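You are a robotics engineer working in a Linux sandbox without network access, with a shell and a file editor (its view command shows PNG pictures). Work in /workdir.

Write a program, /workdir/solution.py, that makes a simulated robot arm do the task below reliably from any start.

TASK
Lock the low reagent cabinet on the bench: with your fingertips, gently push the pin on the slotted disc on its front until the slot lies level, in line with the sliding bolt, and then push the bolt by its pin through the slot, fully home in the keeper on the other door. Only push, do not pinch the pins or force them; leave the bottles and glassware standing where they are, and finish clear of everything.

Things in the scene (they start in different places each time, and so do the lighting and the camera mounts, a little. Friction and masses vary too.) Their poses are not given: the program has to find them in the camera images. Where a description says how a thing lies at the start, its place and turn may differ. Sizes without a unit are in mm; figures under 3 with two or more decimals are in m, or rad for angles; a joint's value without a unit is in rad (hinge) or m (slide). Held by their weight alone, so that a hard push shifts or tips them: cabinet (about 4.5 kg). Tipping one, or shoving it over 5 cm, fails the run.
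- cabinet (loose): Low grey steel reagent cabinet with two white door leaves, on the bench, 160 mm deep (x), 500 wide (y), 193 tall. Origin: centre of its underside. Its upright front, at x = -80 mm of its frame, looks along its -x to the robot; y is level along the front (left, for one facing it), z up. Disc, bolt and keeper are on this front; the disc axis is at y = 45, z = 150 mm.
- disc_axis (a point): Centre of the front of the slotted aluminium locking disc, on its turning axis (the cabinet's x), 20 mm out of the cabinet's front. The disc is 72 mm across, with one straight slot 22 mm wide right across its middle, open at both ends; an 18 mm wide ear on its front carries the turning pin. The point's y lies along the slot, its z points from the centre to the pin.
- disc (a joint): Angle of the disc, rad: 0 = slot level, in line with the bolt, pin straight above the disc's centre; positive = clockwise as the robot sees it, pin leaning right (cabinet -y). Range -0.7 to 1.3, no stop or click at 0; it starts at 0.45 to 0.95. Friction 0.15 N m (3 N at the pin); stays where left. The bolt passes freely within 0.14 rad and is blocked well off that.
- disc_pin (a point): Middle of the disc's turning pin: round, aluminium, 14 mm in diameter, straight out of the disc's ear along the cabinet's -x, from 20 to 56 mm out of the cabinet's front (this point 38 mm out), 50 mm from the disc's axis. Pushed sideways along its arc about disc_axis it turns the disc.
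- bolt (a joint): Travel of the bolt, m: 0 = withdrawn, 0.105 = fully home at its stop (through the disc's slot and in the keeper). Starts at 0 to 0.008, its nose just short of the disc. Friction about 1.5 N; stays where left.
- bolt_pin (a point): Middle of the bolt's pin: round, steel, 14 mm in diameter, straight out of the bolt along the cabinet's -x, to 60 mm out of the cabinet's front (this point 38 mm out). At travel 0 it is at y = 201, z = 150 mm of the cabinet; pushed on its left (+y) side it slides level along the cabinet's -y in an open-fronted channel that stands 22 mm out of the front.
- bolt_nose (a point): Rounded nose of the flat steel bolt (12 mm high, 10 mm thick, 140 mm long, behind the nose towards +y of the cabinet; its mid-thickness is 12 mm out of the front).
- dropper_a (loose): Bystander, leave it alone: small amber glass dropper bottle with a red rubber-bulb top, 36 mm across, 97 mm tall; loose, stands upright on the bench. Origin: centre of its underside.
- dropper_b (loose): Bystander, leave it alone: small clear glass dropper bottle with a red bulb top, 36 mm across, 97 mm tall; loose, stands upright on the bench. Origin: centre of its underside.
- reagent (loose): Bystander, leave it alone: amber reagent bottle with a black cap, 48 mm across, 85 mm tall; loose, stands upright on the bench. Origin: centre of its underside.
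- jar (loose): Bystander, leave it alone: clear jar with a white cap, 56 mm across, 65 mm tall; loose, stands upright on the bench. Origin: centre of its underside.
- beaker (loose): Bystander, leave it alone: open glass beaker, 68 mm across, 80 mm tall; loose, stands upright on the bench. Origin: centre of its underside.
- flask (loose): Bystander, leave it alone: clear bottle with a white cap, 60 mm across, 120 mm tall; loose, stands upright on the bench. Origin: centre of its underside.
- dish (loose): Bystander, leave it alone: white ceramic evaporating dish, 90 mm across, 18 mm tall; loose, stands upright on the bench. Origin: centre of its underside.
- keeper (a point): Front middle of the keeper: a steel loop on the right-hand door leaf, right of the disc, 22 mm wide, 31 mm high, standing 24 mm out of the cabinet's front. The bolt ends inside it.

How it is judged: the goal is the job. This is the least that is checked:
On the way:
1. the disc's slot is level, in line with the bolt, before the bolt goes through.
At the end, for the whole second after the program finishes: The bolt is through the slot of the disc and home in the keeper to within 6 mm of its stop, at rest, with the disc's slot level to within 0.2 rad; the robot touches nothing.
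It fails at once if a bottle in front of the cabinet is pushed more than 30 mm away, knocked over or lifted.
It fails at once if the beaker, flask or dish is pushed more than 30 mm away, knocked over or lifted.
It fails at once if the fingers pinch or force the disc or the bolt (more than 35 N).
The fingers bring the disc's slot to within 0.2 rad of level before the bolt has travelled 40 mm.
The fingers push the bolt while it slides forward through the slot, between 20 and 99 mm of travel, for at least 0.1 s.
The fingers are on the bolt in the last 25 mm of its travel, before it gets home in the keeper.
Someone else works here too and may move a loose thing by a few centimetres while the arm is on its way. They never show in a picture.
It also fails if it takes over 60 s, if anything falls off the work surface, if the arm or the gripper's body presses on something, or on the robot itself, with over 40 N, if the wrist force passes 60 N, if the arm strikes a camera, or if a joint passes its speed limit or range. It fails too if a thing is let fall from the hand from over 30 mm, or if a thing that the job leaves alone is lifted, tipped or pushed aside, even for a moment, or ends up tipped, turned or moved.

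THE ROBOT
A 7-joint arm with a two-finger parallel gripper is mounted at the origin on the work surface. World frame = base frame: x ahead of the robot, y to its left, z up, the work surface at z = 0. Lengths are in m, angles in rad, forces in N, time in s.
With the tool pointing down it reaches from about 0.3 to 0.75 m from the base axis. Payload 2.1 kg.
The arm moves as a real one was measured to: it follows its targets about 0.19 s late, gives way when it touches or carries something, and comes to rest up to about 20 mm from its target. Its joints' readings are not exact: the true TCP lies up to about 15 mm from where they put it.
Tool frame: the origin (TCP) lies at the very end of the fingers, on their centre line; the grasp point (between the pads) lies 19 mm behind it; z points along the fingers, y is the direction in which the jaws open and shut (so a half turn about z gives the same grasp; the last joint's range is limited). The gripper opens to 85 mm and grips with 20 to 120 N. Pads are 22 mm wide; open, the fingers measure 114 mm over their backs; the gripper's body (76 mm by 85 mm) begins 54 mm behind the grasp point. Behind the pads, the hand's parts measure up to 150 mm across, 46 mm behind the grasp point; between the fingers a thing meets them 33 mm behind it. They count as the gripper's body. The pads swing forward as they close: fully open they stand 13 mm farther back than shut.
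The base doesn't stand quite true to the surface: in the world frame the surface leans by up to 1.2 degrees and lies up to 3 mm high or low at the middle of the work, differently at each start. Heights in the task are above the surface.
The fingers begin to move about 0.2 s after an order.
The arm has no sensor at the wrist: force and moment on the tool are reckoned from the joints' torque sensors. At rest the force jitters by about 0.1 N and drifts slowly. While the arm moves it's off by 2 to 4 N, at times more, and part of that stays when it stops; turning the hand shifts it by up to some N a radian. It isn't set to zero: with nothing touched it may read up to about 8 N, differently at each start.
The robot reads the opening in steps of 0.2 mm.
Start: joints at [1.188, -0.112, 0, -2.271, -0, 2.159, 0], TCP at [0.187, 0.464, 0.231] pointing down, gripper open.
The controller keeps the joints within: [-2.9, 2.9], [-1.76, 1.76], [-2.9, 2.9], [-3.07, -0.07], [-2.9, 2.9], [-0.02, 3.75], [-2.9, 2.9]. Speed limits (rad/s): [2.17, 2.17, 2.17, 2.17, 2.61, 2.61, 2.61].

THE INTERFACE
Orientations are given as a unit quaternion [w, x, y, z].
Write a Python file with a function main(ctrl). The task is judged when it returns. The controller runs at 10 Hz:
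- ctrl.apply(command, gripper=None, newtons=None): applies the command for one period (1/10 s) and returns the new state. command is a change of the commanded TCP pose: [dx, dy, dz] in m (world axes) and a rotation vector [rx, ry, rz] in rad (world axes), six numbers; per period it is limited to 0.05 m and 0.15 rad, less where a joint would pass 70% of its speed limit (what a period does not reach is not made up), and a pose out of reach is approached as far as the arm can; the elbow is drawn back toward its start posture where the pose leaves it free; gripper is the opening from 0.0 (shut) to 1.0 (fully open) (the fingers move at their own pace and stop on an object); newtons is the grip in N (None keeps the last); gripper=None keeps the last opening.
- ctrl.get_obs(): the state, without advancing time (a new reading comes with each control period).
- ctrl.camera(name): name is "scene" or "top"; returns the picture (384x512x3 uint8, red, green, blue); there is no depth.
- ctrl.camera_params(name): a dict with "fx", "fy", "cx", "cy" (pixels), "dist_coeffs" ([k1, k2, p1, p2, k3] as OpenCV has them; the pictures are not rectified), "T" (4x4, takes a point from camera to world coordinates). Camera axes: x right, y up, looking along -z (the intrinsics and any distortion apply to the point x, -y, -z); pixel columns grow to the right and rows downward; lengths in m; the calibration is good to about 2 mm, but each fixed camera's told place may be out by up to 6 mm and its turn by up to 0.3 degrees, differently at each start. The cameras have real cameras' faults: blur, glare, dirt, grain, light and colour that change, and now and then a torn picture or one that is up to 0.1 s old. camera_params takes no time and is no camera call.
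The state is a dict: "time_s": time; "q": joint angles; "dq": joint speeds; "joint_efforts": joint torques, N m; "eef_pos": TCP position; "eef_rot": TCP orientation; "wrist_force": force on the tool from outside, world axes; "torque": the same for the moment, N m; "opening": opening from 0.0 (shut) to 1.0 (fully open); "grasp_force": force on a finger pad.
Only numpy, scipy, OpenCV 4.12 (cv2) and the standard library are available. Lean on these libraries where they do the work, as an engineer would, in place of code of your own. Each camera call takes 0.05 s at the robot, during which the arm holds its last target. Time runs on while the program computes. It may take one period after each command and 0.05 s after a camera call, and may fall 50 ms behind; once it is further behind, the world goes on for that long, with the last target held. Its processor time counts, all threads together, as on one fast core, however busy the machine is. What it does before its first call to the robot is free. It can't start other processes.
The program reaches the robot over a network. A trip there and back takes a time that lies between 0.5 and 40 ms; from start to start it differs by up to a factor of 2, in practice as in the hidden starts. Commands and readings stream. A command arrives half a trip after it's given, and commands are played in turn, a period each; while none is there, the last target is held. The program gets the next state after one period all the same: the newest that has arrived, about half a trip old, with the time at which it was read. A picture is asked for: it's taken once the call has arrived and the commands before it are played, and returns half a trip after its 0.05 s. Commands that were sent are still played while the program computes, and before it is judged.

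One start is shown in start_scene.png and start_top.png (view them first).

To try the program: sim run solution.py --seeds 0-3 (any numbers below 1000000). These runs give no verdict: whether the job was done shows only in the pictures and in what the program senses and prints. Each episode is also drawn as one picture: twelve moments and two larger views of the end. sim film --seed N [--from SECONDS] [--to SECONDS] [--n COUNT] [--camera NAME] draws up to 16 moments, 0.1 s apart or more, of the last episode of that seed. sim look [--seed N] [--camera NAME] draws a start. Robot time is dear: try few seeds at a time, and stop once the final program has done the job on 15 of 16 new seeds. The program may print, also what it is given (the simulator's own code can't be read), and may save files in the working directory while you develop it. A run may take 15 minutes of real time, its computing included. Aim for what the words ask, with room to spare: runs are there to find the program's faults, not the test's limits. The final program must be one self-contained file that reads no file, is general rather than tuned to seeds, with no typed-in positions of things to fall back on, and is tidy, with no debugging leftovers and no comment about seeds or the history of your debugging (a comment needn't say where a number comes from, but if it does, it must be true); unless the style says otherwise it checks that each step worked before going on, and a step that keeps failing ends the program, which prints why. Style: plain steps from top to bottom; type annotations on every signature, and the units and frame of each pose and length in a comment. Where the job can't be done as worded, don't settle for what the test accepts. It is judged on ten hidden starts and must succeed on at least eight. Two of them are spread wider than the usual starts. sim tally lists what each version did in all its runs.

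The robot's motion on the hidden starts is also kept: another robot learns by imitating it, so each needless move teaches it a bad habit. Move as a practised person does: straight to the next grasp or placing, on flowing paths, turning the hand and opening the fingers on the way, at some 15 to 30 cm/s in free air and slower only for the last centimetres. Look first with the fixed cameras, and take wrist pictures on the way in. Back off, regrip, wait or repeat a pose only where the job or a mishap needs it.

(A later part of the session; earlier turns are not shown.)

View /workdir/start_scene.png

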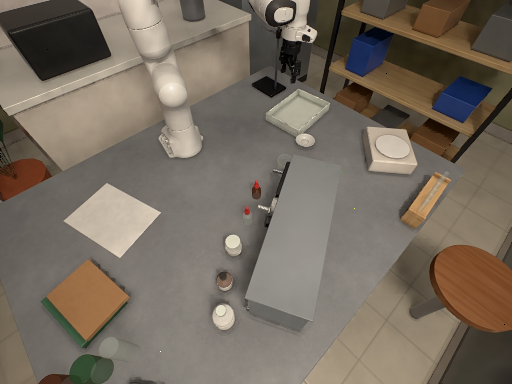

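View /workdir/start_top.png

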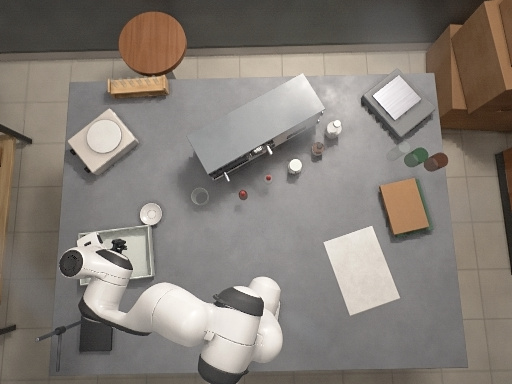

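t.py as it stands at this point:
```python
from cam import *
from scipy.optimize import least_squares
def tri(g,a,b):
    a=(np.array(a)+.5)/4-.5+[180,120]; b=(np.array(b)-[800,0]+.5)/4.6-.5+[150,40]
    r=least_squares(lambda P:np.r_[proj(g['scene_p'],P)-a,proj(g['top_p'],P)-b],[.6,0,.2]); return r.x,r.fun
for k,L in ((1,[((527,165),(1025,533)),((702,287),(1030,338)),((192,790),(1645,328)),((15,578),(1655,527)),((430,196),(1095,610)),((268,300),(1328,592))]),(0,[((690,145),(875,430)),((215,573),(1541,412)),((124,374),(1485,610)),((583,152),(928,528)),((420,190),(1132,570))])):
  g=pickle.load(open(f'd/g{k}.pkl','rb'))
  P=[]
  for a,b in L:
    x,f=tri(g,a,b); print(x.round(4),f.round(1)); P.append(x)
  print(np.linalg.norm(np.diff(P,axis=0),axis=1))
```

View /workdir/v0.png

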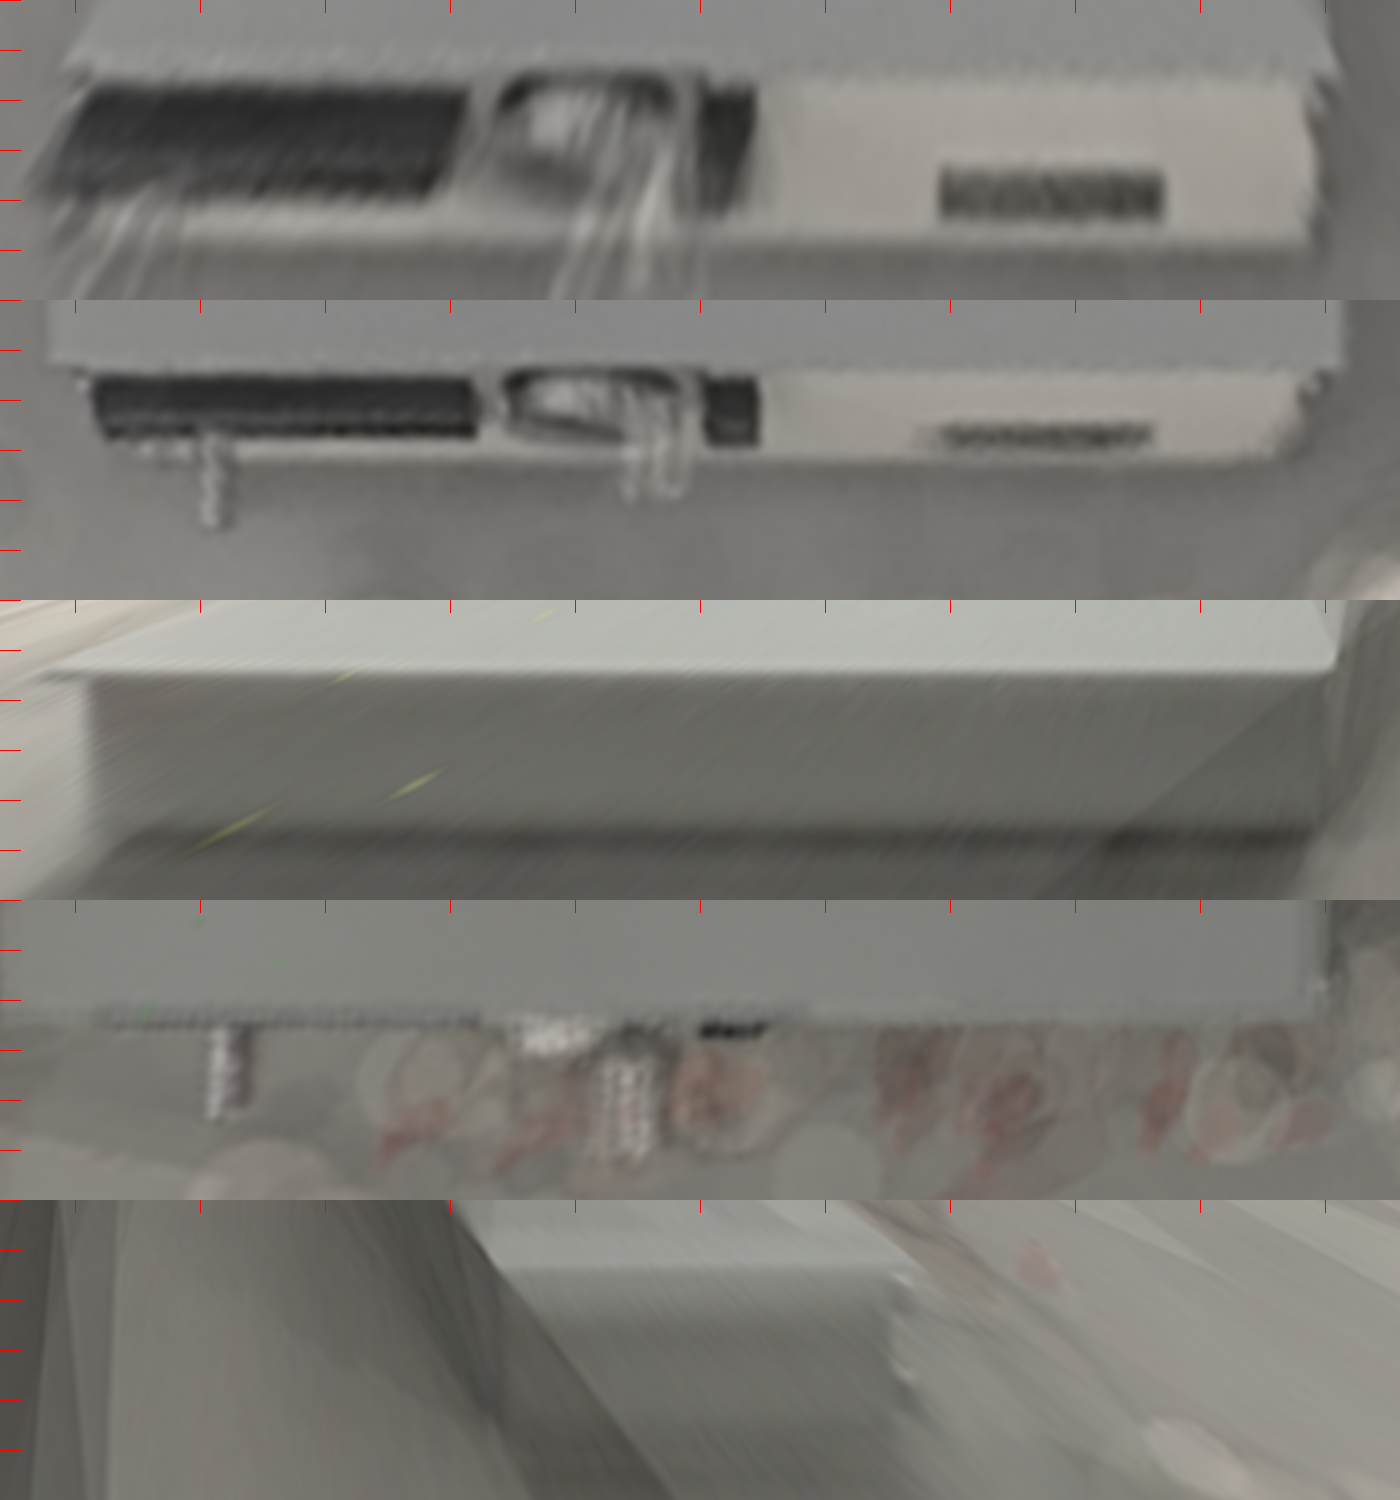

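```bash
cd /workdir; cat > per.py <<'E'
from __future__ import annotations

from dataclasses import dataclass, replace
from typing import Any, Callable

import cv2
import numpy as np
from scipy.interpolate import CubicSpline
from scipy.optimize import least_squares
from scipy.spatial.transform import Rotation

Array = np.ndarray
cv2.setNumThreads(1)

# Straight edges (from, to, number of pieces) that each camera sees; cabinet frame, m.
PLATE_X, PLATE_Y, PLATE_Z = 0.0845, 0.254, 0.193
PLATE_EDGES = [
    ((-PLATE_X, PLATE_Y, PLATE_Z), (-PLATE_X, -PLATE_Y, PLATE_Z), 8),
    ((PLATE_X, PLATE_Y, PLATE_Z), (PLATE_X, -PLATE_Y, PLATE_Z), 8),
    ((-PLATE_X, PLATE_Y, PLATE_Z), (PLATE_X, PLATE_Y, PLATE_Z), 4),
    ((-PLATE_X, -PLATE_Y, PLATE_Z), (PLATE_X, -PLATE_Y, PLATE_Z), 4),
]
EDGES = {
    "top": PLATE_EDGES + [
        ((-0.102, 0.180, 0.140), (-0.102, 0.095, 0.140), 2),  # channel, lower lip
        ((-0.084, 0.089, 0.160), (-0.100, 0.089, 0.160), 1),  # channel, right end
        ((-0.084, -0.024, 0.165), (-0.102, -0.024, 0.165), 1),  # keeper, right side
        ((-0.080, -0.096, 0.075), (-0.080, -0.096, 0.035), 1),  # label, left end
        ((-0.080, -0.186, 0.075), (-0.080, -0.186, 0.035), 1),  # label, right end
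    ],
    "scene": PLATE_EDGES + [
        ((0.080, 0.250, 0.160), (0.080, 0.250, 0.030), 2),  # rear left corner
        ((0.080, -0.250, 0.160), (0.080, -0.250, 0.030), 2),  # rear right corner
    ],
}


def pose(vector: Array) -> Array:
    """4x4 pose from a shift (m) followed by a rotation vector (rad)."""
    matrix = np.eye(4)
    matrix[:3, :3] = cv2.Rodrigues(np.asarray(vector[3:], float))[0]
    matrix[:3, 3] = vector[:3]
    return matrix


def transform(matrix: Array, points: Array) -> Array:
    """Points (..., 3) carried by a 4x4 pose."""
    return np.asarray(points) @ matrix[:3, :3].T + matrix[:3, 3]


@dataclass
class Camera:
    name: str
    matrix: Array  # intrinsics, pixels
    distortion: Array
    place: Array  # camera to world, m, with OpenCV's axes (y down, looking along z)

    @staticmethod
    def read(name: str, told: dict[str, Any]) -> Camera:
        matrix = np.array([[told["fx"], 0, told["cx"]], [0, told["fy"], told["cy"]], [0, 0, 1]])
        return Camera(name, matrix, np.array(told["dist_coeffs"]), told["T"] @ np.diag([1.0, -1, -1, 1]))

    def project(self, frame: Array, points: Array) -> Array:
        """Pixels of points (m) given in `frame` (a 4x4 pose in the world)."""
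        seen = transform(np.linalg.inv(self.place) @ frame, points)
        pixels, _ = cv2.projectPoints(seen.reshape(-1, 3), np.zeros(3), np.zeros(3), self.matrix, self.distortion)
        return pixels.reshape(*seen.shape[:-1], 2)


def sample(picture: Array, pixels: Array) -> Array:
    """The picture's values at sub-pixel places (..., 2)."""
    grid = pixels.reshape(-1, pixels.shape[-2], 2).astype(np.float32)
    values = cv2.remap(picture, grid, None, cv2.INTER_LINEAR, borderMode=cv2.BORDER_REPLICATE)
    return values.reshape(pixels.shape[:-1] + picture.shape[2:])


def band_pass(grey: Array) -> Array:
    return cv2.GaussianBlur(grey, (0, 0), 0.8) - cv2.GaussianBlur(grey, (0, 0), 5)


def search_cabinet(camera: Camera, picture: Array, yaws: Array) -> Array:
    """Rough cabinet pose (cabinet to world) from the pattern of its front in the top picture."""
    step = 0.004  # m per cell of the ground plan, which is drawn at the height of the lock
    x, y = np.meshgrid(np.arange(0.25, 0.85, step), np.arange(-0.55, 0.55, step), indexing="ij")
    pixels = camera.project(np.eye(4), np.dstack([x, y, np.full_like(x, 0.165)]))
    plan = band_pass(np.log(sample(picture, pixels).mean(axis=2) + 10))
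    plan = cv2.copyMakeBorder(plan, 55, 55, 65, 65, cv2.BORDER_CONSTANT)
    u, v = np.meshgrid(np.arange(-55, 56) * step, np.arange(-65, 66) * step, indexing="ij")
    found = []
    for yaw in yaws:
        out, along = -np.cos(yaw) * u - np.sin(yaw) * v, np.cos(yaw) * v - np.sin(yaw) * u
        pattern = np.zeros(u.shape, np.float32)
        for near, far, right, left, shade in FRONT_PATTERN:
            pattern[(near < out) & (out < far) & (right < along) & (along < left)] = shade
        _, score, _, (column, row) = cv2.minMaxLoc(cv2.matchTemplate(plan, band_pass(pattern), cv2.TM_CCORR))
        found.append((score, x[row, column], y[row, column], yaw))
    _, front_x, front_y, yaw = max(found)
    return pose([front_x, front_y, 0, 0, 0, yaw]) @ pose([0.08, 0, 0, 0, 0, 0])

FRONT_PATTERN=[(0,.035,-.23,.23,.3),(0,.025,.089,.242,-1),(0,.025,-.024,.08,-.3),(.019,.030,-.18,-.096,-.6)]

def edge_pieces(name: str) -> Array:
    """Points (piece, 8, 3) along the edges that a camera sees; cabinet frame, m."""
    return np.concatenate([np.linspace(a, b, 8 * n + 2)[1:-1].reshape(n, 8, 3) for a, b, n in EDGES[name]])

PIECES = {name: edge_pieces(name) for name in EDGES}

def edge_profiles(camera: Camera, picture: Array, cabinet: Array, offsets: Array) -> tuple[Array, Array, Array]:
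    """For each edge piece: its middle and normal (pixels), and the contrast at each offset along the normal."""
    pixels = camera.project(cabinet, PIECES[camera.name])
    normal = (pixels[:, -1] - pixels[:, 0])[:, ::-1] * [1, -1]
    normal /= np.linalg.norm(normal, axis=1, keepdims=True)
    across = normal[:, None, None]
    grid = pixels[:, :, None] + across * offsets[:, None]
    step = sample(picture, grid + 0.75 * across) - sample(picture, grid - 0.75 * across)
    return pixels.mean(axis=1), normal, np.linalg.norm(step.mean(axis=1), axis=-1)


def best_shift(camera: Camera, picture: Array, cabinet: Array, reach: float) -> tuple[float, Array]:
    """Score and size (pixels, up to `reach`) of the shift that lays the most edges on the picture's."""
    offsets = np.arange(-1.5 * reach, 1.5 * reach + 0.01, 0.5)
    _, normal, contrast = edge_profiles(camera, picture, cabinet, offsets)
    votes = np.tanh(contrast / (4 * np.median(contrast) + 2))
    shifts = np.mgrid[-reach:reach + 0.01:0.5, -reach:reach + 0.01:0.5].reshape(2, -1).T
    score = np.mean([np.interp(shifts @ n, offsets, vote) for n, vote in zip(normal, votes)], axis=0)
    return score.max(), shifts[score.argmax()]


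def find_edges(camera: Camera, picture: Array, cabinet: Array, shift: Array) -> tuple[Array, Array, Array]:
    """For each edge piece near its place plus `shift`: where it is, its normal (pixels) and a weight."""
    offsets = np.arange(-2, 2.01, 0.125)
    shifted = replace(camera, matrix=camera.matrix + np.outer([*shift, 0], [0, 0, 1]))
    middle, normal, contrast = edge_profiles(shifted, picture, cabinet, offsets)
    peak = np.clip(contrast - 0.7 * contrast.max(axis=1, keepdims=True), 1e-6, None)
    offset = peak @ offsets / peak.sum(axis=1)
    weight = np.minimum(contrast.max(axis=1) / 15, 1) * (np.abs(offset) < 1.7)
    return middle + normal * offset[:, None], normal, weight


def edge_misfit(camera: Camera, cabinet: Array, edges: tuple[Array, Array, Array]) -> Array:
    """Distances from the model's edges to the found ones, in standard deviations."""
    found, normal, weight = edges
    middle = camera.project(cabinet, PIECES[camera.name].mean(axis=1))
    return ((middle - found) * normal).sum(axis=1) * weight / 0.3


def locate_cabinet(cameras: list[Camera], pictures: list[Array]) -> tuple[Array, list[Camera]]:
    """Cabinet pose (cabinet to world) and the cameras, their told places corrected to agree on it."""
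    rough = search_cabinet(cameras[0], pictures[0], np.radians(np.arange(-54, 55, 3)))
    turned = [rough @ pose([-0.08, 0.1, 0, 0, 0, yaw]) @ pose([0.08, -0.1, 0, 0, 0, 0]) for yaw in np.arange(-0.06, 0.061, 0.01)]
    matches = [[best_shift(c, p, guess, 9) for c, p in zip(cameras, pictures)] for guess in turned]
    best = int(np.argmax([sum(score for score, _ in match) for match in matches]))
    start, shifts = turned[best], [shift for _, shift in matches[best]]
    spread = np.array([1, 1, 0.003, 0.01, 0.01, 1] + 2 * ([0.003] * 3 + [0.0025] * 3))  # m and rad

    def unpack(state: Array) -> tuple[Array, list[Camera]]:
        return start @ pose(state[:6]), [
            replace(c, place=c.place @ pose(error)) for c, error in zip(cameras, state[6:].reshape(2, 6))]

    def misfit(state: Array, edges: list) -> Array:
        cabinet, corrected = unpack(state)
        return np.concatenate([edge_misfit(c, cabinet, e) for c, e in zip(corrected, edges)] + [state / spread])

    state = np.zeros(18)
    for _ in range(2):
        cabinet, corrected = unpack(state)
        edges = [find_edges(c, p, cabinet, s) for c, p, s in zip(corrected, pictures, shifts)]
        state = least_squares(misfit, state, loss="soft_l1", x_scale=0.003, ftol=1e-3, args=(edges,)).x
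        shifts = [np.zeros(2)] * 2
    global DBG; DBG=(state,edges,matches[best])
    return unpack(state)
E
cat > t.py <<'E'
import per,pickle,time
from per import *
np.set_printoptions(precision=1,suppress=True,linewidth=220)
R=[[],[]];o=[]
for k in range(12):
    g=pickle.load(open(f'd/g{k}.pkl','rb'))
    cams=[Camera.read(n,g[n+'_p']) for n in ('top','scene')]; pics=[np.mean(g[n][:2],0).astype('f4') for n in ('top','scene')]
    t=time.process_time(); cab,cams=locate_cabinet(cams,pics); t=time.process_time()-t
    st,ed,m=per.DBG
    print(k,'%.2f'%t,st*1000,[round(a[0],2) for a in m],[round(best_shift(c,p,cab,3)[0],2) for c,p in zip(cams,pics)])
    for i in (0,1): R[i].append(np.where(ed[i][2]>.5,edge_misfit(cams[i],cab,ed[i])*.3/np.maximum(ed[i][2],.01),np.nan))
    row=[]
    for c,p in zip(cams,pics):
        px=c.project(cab,PIECES[c.name]).reshape(-1,2); x0,y0=(px.mean(0)-[105,80]).astype(int).clip(0)
        a=cv2.resize(p[y0:y0+160,x0:x0+210],None,fx=1.5,fy=1.5).astype('u1')
        for q in px[::3]: cv2.circle(a,((q-[x0,y0]+.5)*1.5).astype(int),0,(255,0,0))
        row.append(a)
    o.append(np.hstack(row))
for i in (0,1): print(np.nanmedian(R[i],0));print(np.nanstd(R[i],0))
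cv2.imwrite('v0.png',np.vstack([np.hstack(o[3*r:3*r+3]) for r in range(4)])[...,::-1])
E
OMP_NUM_THREADS=1 python3 t.py
```

View /workdir/v0.png

```text
0 0.11 [-6.3 -0.1  3.4  9.4 -0.9  1.7  0.8  0.6  0.  -2.5  0.9 -0.3  1.   1.2  2.1 -1.8  1.   0.1] [np.float64(0.98), np.float64(0.89)] [np.float64(0.93), np.float64(0.87)]
1 0.11 [ 3.1 -7.4 -2.9  1.   6.6  7.4  2.1 -2.6 -0.8  1.5  2.8  0.6  0.  -4.9  0.7  0.5  0.2 -1. ] [np.float64(0.98), np.float64(0.94)] [np.float64(0.95), np.float64(0.97)]
2 0.10 [-1.   1.5 -0.2 -1.3  8.7  0.8 -0.3 -0.9 -6.6  0.6 -0.4 -1.1 -0.4  1.9  3.  -1.5  1.   0.4] [np.float64(0.99), np.float64(0.94)] [np.float64(0.96), np.float64(0.9)]
3 0.10 [ 4.2  2.7 -2.1 20.2 -2.   3.3 -0.2 -1.4  0.5  0.2  0.2 -2.2 -1.2 -2.2 -1.2  0.2  1.1  0.7] [np.float64(0.92), np.float64(0.86)] [np.float64(0.84), np.float64(0.87)]
4 0.10 [  2.1  11.5  -1.1  11.9 -12.4   6.1  -2.3   0.5   0.5  -1.6  -1.7   0.2  -1.    0.4  -3.4  -0.4  -0.5  -0.4] [np.float64(0.89), np.float64(0.78)] [np.float64(0.8), np.float64(0.83)]
5 0.10 [-6.3 -1.2 -0.4 12.4  6.3  4.9 -0.4  1.4  2.  -3.5 -0.  -0.1  0.2 -0.5 -4.  -0.6  0.5 -0.3] [np.float64(0.96), np.float64(0.93)] [np.float64(0.91), np.float64(0.93)]
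6 0.10 [ 3.4  0.9 -0.1 18.   1.8 -2.1  0.6  0.5 -6.9 -0.1 -0.3  5.9  1.3  1.9  2.4 -6.7 -2.1 -0.9] [np.float64(0.9), np.float64(0.87)] [np.float64(0.89), np.float64(0.85)]
7 0.10 [ 0.7  1.2  1.5  6.4 14.4  5.8 -0.4 -1.5  1.1  0.5 -0.7  0.3 -1.5 -0.3  1.  -1.4 -0.5 -0.4] [np.float64(0.96), np.float64(0.91)] [np.float64(0.93), np.float64(0.87)]
8 0.10 [ 3.1 -2.6 -1.4 -0.6 -6.3 -3.6 -0.5 -1.2  2.4  0.5 -1.  -0.9 -1.5 -4.  -2.3  0.9 -0.1  0.6] [np.float64(0.96), np.float64(0.92)] [np.float64(0.89), np.float64(0.83)]
9 0.11 [-3.6  7.9 -3.5  8.  17.6 13.5 -0.5  2.9 -0.9 -2.3 -1.4  0.1  1.2  0.5 -5.9 -1.1  0.6  0.1] [np.float64(0.76), np.float64(0.83)] [np.float64(0.74), np.float64(0.88)]
10 0.10 [ 1.7  4.8 -1.8  3.1  8.7  4.1 -1.1 -1.8 -4.2  0.9 -1.1 -0.9 -1.8  0.6  1.  -1.6  0.3  0.2] [np.float64(0.95), np.float64(0.98)] [np.float64(0.92), np.float64(0.92)]
11 0.09 [ 5.3 -0.6 -2.9 -1.4 -6.7  3.1  0.2 -1.  -0.3  0.2  0.8  1.1 -0.4 -1.7 -0.9  0.9 -0.1 -1.7] [np.float64(0.94), np.float64(0.94)] [np.float64(0.88), np.float64(0.91)]
[ 0.7  0.8  0.5 -0.2  0.4 -0.  -0.1 -0.1 -0.1 -0.2 -0.2 -0.1 -0.1  0.   0.   0.   0.1  0.   0.   0.  -0.1 -0.  -0.   0.  -0.4 -0.5 -0.1  0.1  0.  -0. ]
[0.3 0.2 0.3 0.4 0.7 0.3 0.3 0.3 0.3 0.3 0.2 0.3 0.1 0.1 0.2 0.3 0.1 0.1 0.1 0.1 0.1 0.2 0.2 0.2 0.4 0.3 0.8 0.3 0.2 0.4]
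[-0.3  0.1  0.4  0.2 -0.2 -0.1 -0.2 -0.1  0.  -0.  -0.1 -0.1 -0.  -0.   0.1  0.  -0.  -0.  -0.1  0.  -0.1 -0.  -0.   0.   0.2  0.1  0.2  0.3]
[0.3 0.5 0.5 0.6 0.2 0.1 0.2 0.4 0.3 0.1 0.1 0.2 0.1 0.1 0.1 0.1 0.2 0.3 0.4 0.1 0.2 0.1 0.1 0.1 0.5 0.2 0.6 0.6]
```

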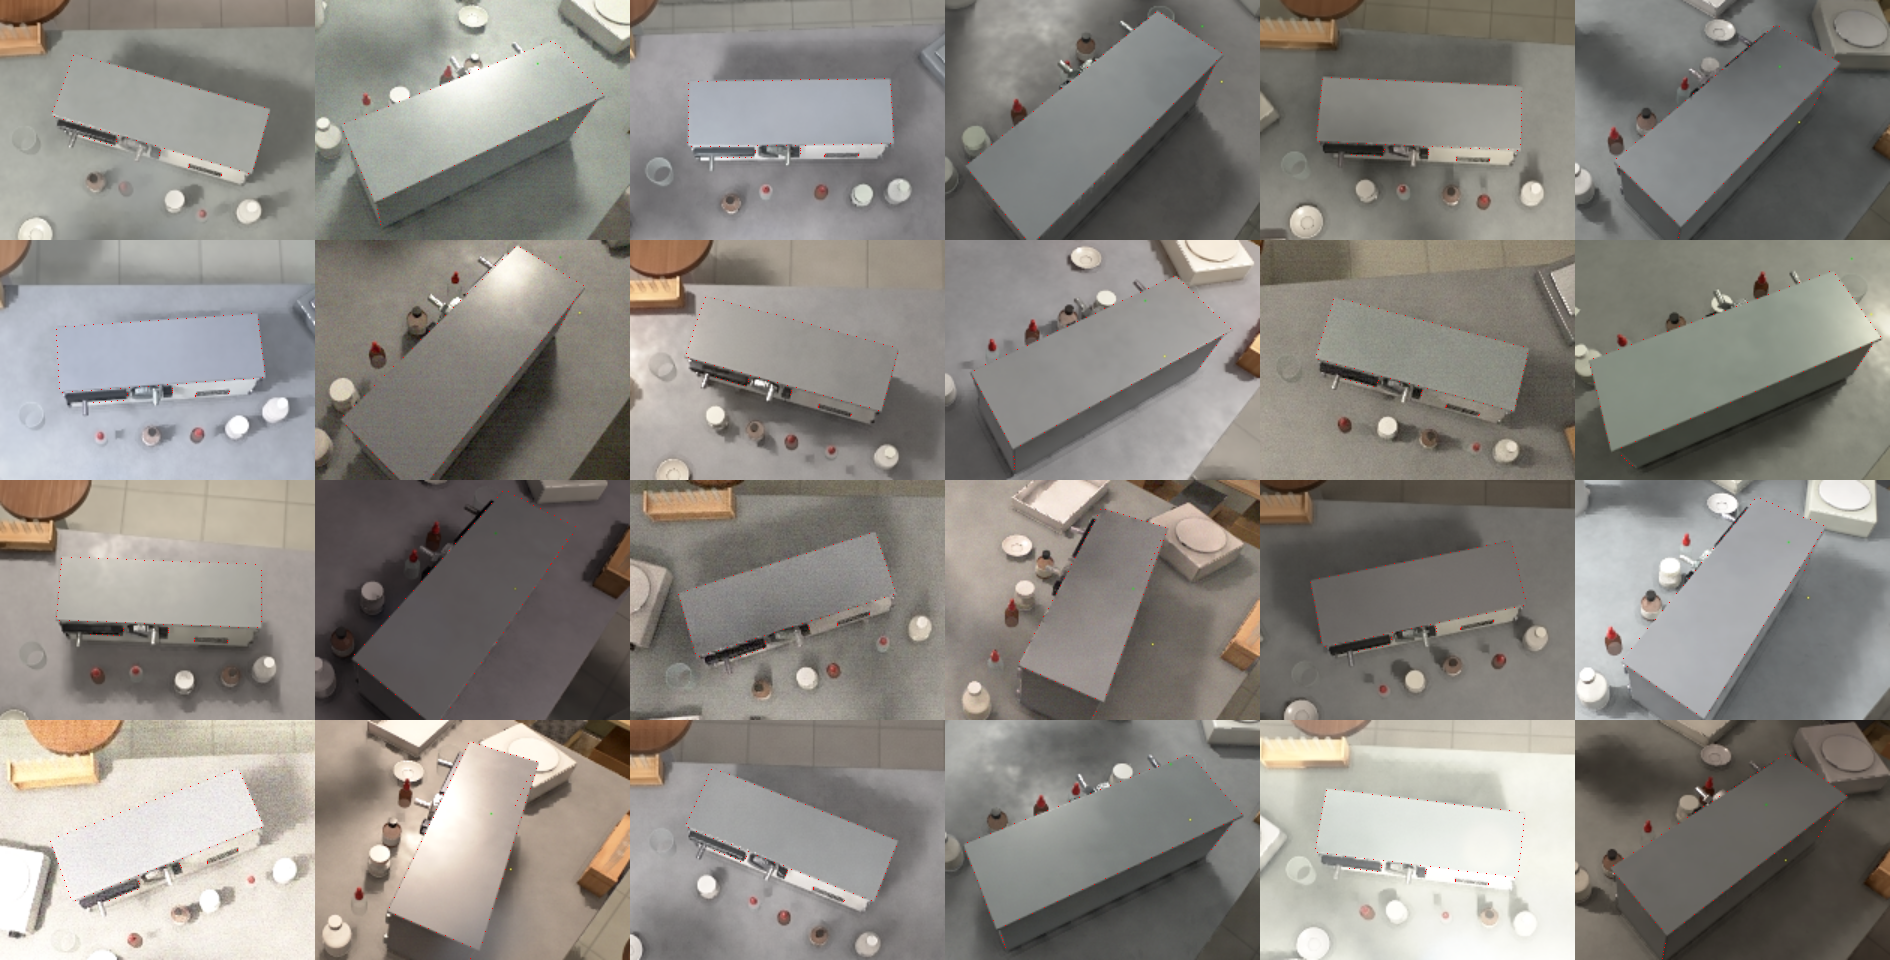

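```bash
cd /workdir; python3 - <<'E'
s=open('per.py').read()
s=s.replace("0.0845, 0.254","0.084, 0.254")
s=s.replace("""    ((-PLATE_X, PLATE_Y, PLATE_Z), (-PLATE_X, -PLATE_Y, PLATE_Z), 8),\n""","""    ((-PLATE_X, -0.03, PLATE_Z), (-PLATE_X, -0.23, PLATE_Z), 4),\n""")
s=s.replace("""        ((-0.102, 0.180, 0.140)""","""        ((-0.080, 0.230, 0.166), (-0.080, 0.095, 0.166), 3),  # channel, upper edge\n        ((-0.102, 0.180, 0.140)""")
s=s.replace("""        ((0.080, 0.250, 0.160)""","""        ((-PLATE_X, PLATE_Y, PLATE_Z), (-PLATE_X, 0.09, PLATE_Z), 3),  # front of the top, left part\n        ((0.080, 0.250, 0.160)""")
open('per.py','w').write(s)
E
OMP_NUM_THREADS=1 python3 t.py | cut -c1-130
cat > hm.py <<'E'
from per import *
import pickle,glob
# each part: two cross sections (y centre, back, half y, half back, half x) mm
def parts(p):
    L=[[(0,0,p[0],0,11),(0,p[1],p[2],0,11),(0,45,p[3],0,11)],
       [(0,p[4],p[5],p[6],p[7])],
       [(26,52,5,5,p[8]),(p[9],p[10],p[11],p[11],p[8])],
       [(8,48,5,4,p[12]),(13,100,p[13],5,p[12])],
       [(p[9],p[10],5,5,p[14]),(30,108,8,8,p[14])],
       [(0,p[15],p[16],0,p[17]),(0,150,p[18],0,p[19])]]
    out=[]
    for part in L:
        P=np.array([(sx*hx,y+sy*hy,-(b+sb*hb)) for y,b,hy,hb,hx in part for sx in(-1,1) for sy in(-1,1) for sb in(-1,1)])/1000
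        out+=[P,P*[1,-1,1]] if part[0][0] else [P]
    return out
P0=np.array([8,18,13,14,50,31,7,13.5,13.5,56,88,6,19.5,6,10,90,38,25,38,30.])
def tool(ob):
    T=np.eye(4);T[:3,:3]=Rotation.from_quat(ob['eef_rot'],scalar_first=True).as_matrix();T[:3,3]=ob['eef_pos'];return T
def draw(cam,T,PP,o,n=72,S=6):
    im=np.zeros((n*S,n*S),'u1')
    for P in PP:
        q=((cam.project(T,P)-o+.5)*S-.5); cv2.fillConvexPoly(im,cv2.convexHull(np.rint(q*16).astype('i4')),255,cv2.LINE_8,4)
    return cv2.resize(im.astype('f4')/255,(n,n),interpolation=cv2.INTER_AREA)
def load(pat):
  D=[]
  for f in sorted(glob.glob(pat)):
    g=pickle.load(open(f,'rb')); cams=[Camera.read(n,p) for n,p in zip(('top','scene'),g['ps'])]
    cab,cams=locate_cabinet(cams,g['imgs'])
    D+=[(cams,tool(ob),im,cab) for ob,im in g['shots']]
  return D
def match(cam,T,im,PP):
    o=np.rint(cam.project(T,np.array([0,0,-.06]))-36).astype(int)
    t=cv2.GaussianBlur(draw(cam,T,PP,o),(0,0),.5)
    near=draw(cam,T,[np.clip(P,[-1,-1,-.105],1) for P in PP],o)
    m=cv2.dilate((near>.5).astype('u1'),np.ones((7,7)))
    g=cv2.getRectSubPix(im.mean(2).astype('f4'),(88,88),tuple(o+35.5))
    lo,hi=np.percentile(g,[3,60]); d=1-np.clip((g-lo)/(.8*(hi-lo)),0,1).astype('f4')
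    r=cv2.matchTemplate(d,t,cv2.TM_CCOEFF_NORMED,mask=m); r=cv2.resize(r,None,fx=8,fy=8,interpolation=cv2.INTER_CUBIC)
    _,sc,_,loc=cv2.minMaxLoc(r); sh=(np.array(loc)+.5)/8-.5-8
    return sc,sh,o,t,d
if __name__=='__main__':
    from scipy.optimize import minimize
    np.set_printoptions(precision=1,suppress=True,linewidth=220)
    D=load('d/e_*')
    f=lambda p:-np.mean([match(c[1],T,im[1],parts(p))[0] for c,T,im,_ in D])+1e-5*((p-P0)**2).sum()
    p=P0.copy();b=f(p);print(b)
    for st in (2,2,1,1):
      for i in range(len(p)):
        for d in (st,-st):
            q=p.copy();q[i]+=d;v=f(q)
            if v<b:p,b=q,v;break
      print(b,p)
    np.save('d/hp.npy',p);O=[]
    for c,T,im,_ in D:
        sc,sh,o,t,d=match(c[1],T,im[1],parts(p));print('%.2f'%sc,sh)
        a=cv2.getRectSubPix(d,(72,72),tuple(43.5+sh)); O.append(cv2.resize(np.dstack([a,a,t])*255,None,fx=3.7,fy=3.7))
    cv2.imwrite('v0.png',np.vstack([np.hstack(O[7*r:7*r+7]) for r in range(3)]).astype('u1'))
E
OMP_NUM_THREADS=1 python3 hm.py
```

View /workdir/v0.png

```text
0 0.11 [-6.5 -0.2  4.4  8.   4.8  1.4  0.9  0.5  0.2 -2.   0.9 -0.9  0.9  1.1  2.6 -2.2  1.5  0.5] [np.float64(0.99), np.float64(0
1 0.11 [ 1.8 -8.6 -2.3 -0.5 12.7 -2.9  1.9 -3.2 -0.7  1.5  3.2 -0.3 -0.2 -4.4  1.   0.5  1.2 -0.7] [np.float64(1.0), np.float64(0.
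2 0.10 [-1.1  1.7 -0.1 -1.2 13.6 -0.5 -0.3 -0.9 -6.7  0.7 -0.4 -2.4 -0.4  2.   3.2 -1.4  1.6  1.1] [np.float64(0.99), np.float64(0
3 0.10 [ 3.6  1.4 -1.5 17.4 -0.5 -6.8 -0.3 -1.8  0.4  0.3  0.4 -3.4 -1.4 -2.  -0.7  0.2  1.7  0.7] [np.float64(0.9), np.float64(0.
4 0.10 [ 1.5 11.4 -0.3  9.3 -6.1  4.6 -2.1  0.4  1.3 -1.5 -1.6 -1.3 -1.2  0.3 -2.7 -0.2  0.4  0.6] [np.float64(0.89), np.float64(0
5 0.10 [-7.9 -0.7 -0.3 17.8 16.9  3.4 -0.2  1.6  2.4 -3.5 -0.1  0.7  0.4 -0.6 -5.  -0.8 -0.1 -0.6] [np.float64(0.97), np.float64(0
6 0.10 [ 3.1  1.4  0.7 17.3  6.4 -3.7  0.6  0.7 -7.4  0.1 -0.2  1.4  1.5  3.1  4.3 -4.9 -1.  -0. ] [np.float64(0.9), np.float64(0.
7 0.10 [ 1.9  0.1  2.7  4.2  9.3  4.4 -0.3 -2.4  1.3  0.7 -0.4 -0.9 -2.  -0.3  2.  -1.2  0.2  0.2] [np.float64(0.98), np.float64(0
8 0.09 [ 3.4 -3.6 -0.5 -3.2 -5.5 -4.5 -0.5 -1.8  3.   0.7 -0.6 -2.  -2.  -3.5 -1.3  1.2  0.5  0.8] [np.float64(0.96), np.float64(0
9 0.11 [-3.9  7.  -2.9  4.4 23.3 11.3 -0.4  3.4 -1.3 -1.6 -1.1 -1.1  1.5  0.9 -3.6 -0.5  1.4  1.1] [np.float64(0.76), np.float64(0
10 0.09 [ 1.3  4.6 -1.3  0.7 13.2  3.8 -1.  -2.  -3.5  1.  -1.1 -1.7 -1.9  0.6  1.3 -1.6  0.7  0.5] [np.float64(0.96), np.float64(
11 0.09 [ 4.8  0.3 -3.   1.3 -3.7  2.7  0.1 -0.9  0.3  0.2  0.5  0.7 -0.6 -2.3 -1.7  1.  -0.1 -1.2] [np.float64(0.95), np.float64(
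[ 0.2  0.2  0.2  0.1  0.  -0.2 -0.2 -0.2 -0.1 -0.1 -0.1 -0.   0.1  0.1  0.1  0.  -0.1 -0.  -0.  -0.   0.4  0.3  0.3 -0.3 -0.4 -0.1
[0.2 0.2 0.2 0.2 0.3 0.3 0.2 0.3 0.1 0.1 0.3 0.3 0.2 0.1 0.1 0.1 0.1 0.2 0.2 0.2 0.3 0.3 0.3 0.4 0.3 0.7 0.3 0.2 0.4]
[-0.  -0.  -0.1 -0.1  0.  -0.  -0.1 -0.1 -0.1 -0.   0.  -0.   0.  -0.  -0.   0.  -0.  -0.1 -0.  -0.  -0.1  0.1  0.3  0.3  0.1  0.2
[0.4 0.2 0.2 0.3 0.3 0.1 0.1 0.2 0.1 0.1 0.1 0.1 0.2 0.3 0.4 0.1 0.3 0.1 0.1 0.1 0.2 0.4 0.4 0.5 0.1 0.6 0.7]
-0.7941027170135861
-0.8488324095962161 [ 8.  20.  11.  12.  50.  29.   5.  11.5 11.5 54.  86.   4.  17.5  6.   8.  92.  36.  23.  36.  28. ]
-0.8713971521077838 [ 6.  18.  11.  10.  50.  29.   3.  13.5 11.5 54.  86.   4.  15.5  8.   6.  94.  34.  21.  34.  26. ]
-0.882079754006522 [ 5.  17.  11.  11.  50.  30.   2.  13.5 10.5 53.  86.   5.  14.5  9.   5.  94.  33.  20.  33.  25. ]
-0.8898731496111552 [ 5.  16.  11.  11.  49.  29.   2.  12.5 10.5 52.  86.   5.  13.5 10.   4.  95.  32.  19.  32.  24. ]
0.91 [-0.2 -0.3]
0.93 [-0.3 -0.4]
0.93 [-0.3 -0.3]
0.87 [-0.3 -0.2]
0.89 [-0.3  0.2]
0.94 [-0.9 -0.7]
0.90 [-0.9 -0.7]
0.91 [ 0.6 -0.8]
0.90 [ 0.3 -0.8]
0.89 [ 0.2 -0.7]
0.87 [ 0.6 -0.6]
0.91 [ 0.1 -0.6]
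0.89 [-1.4 -0.4]
0.92 [-0.7 -0.7]
0.87 [-0.6 -0.2]
0.90 [-0.8 -0.3]
0.91 [-0.9 -0.2]
0.87 [-0.6 -0.2]
0.84 [-0.7  0.3]
0.86 [-1.7  0.4]
0.87 [-1.6 -0.2]
```

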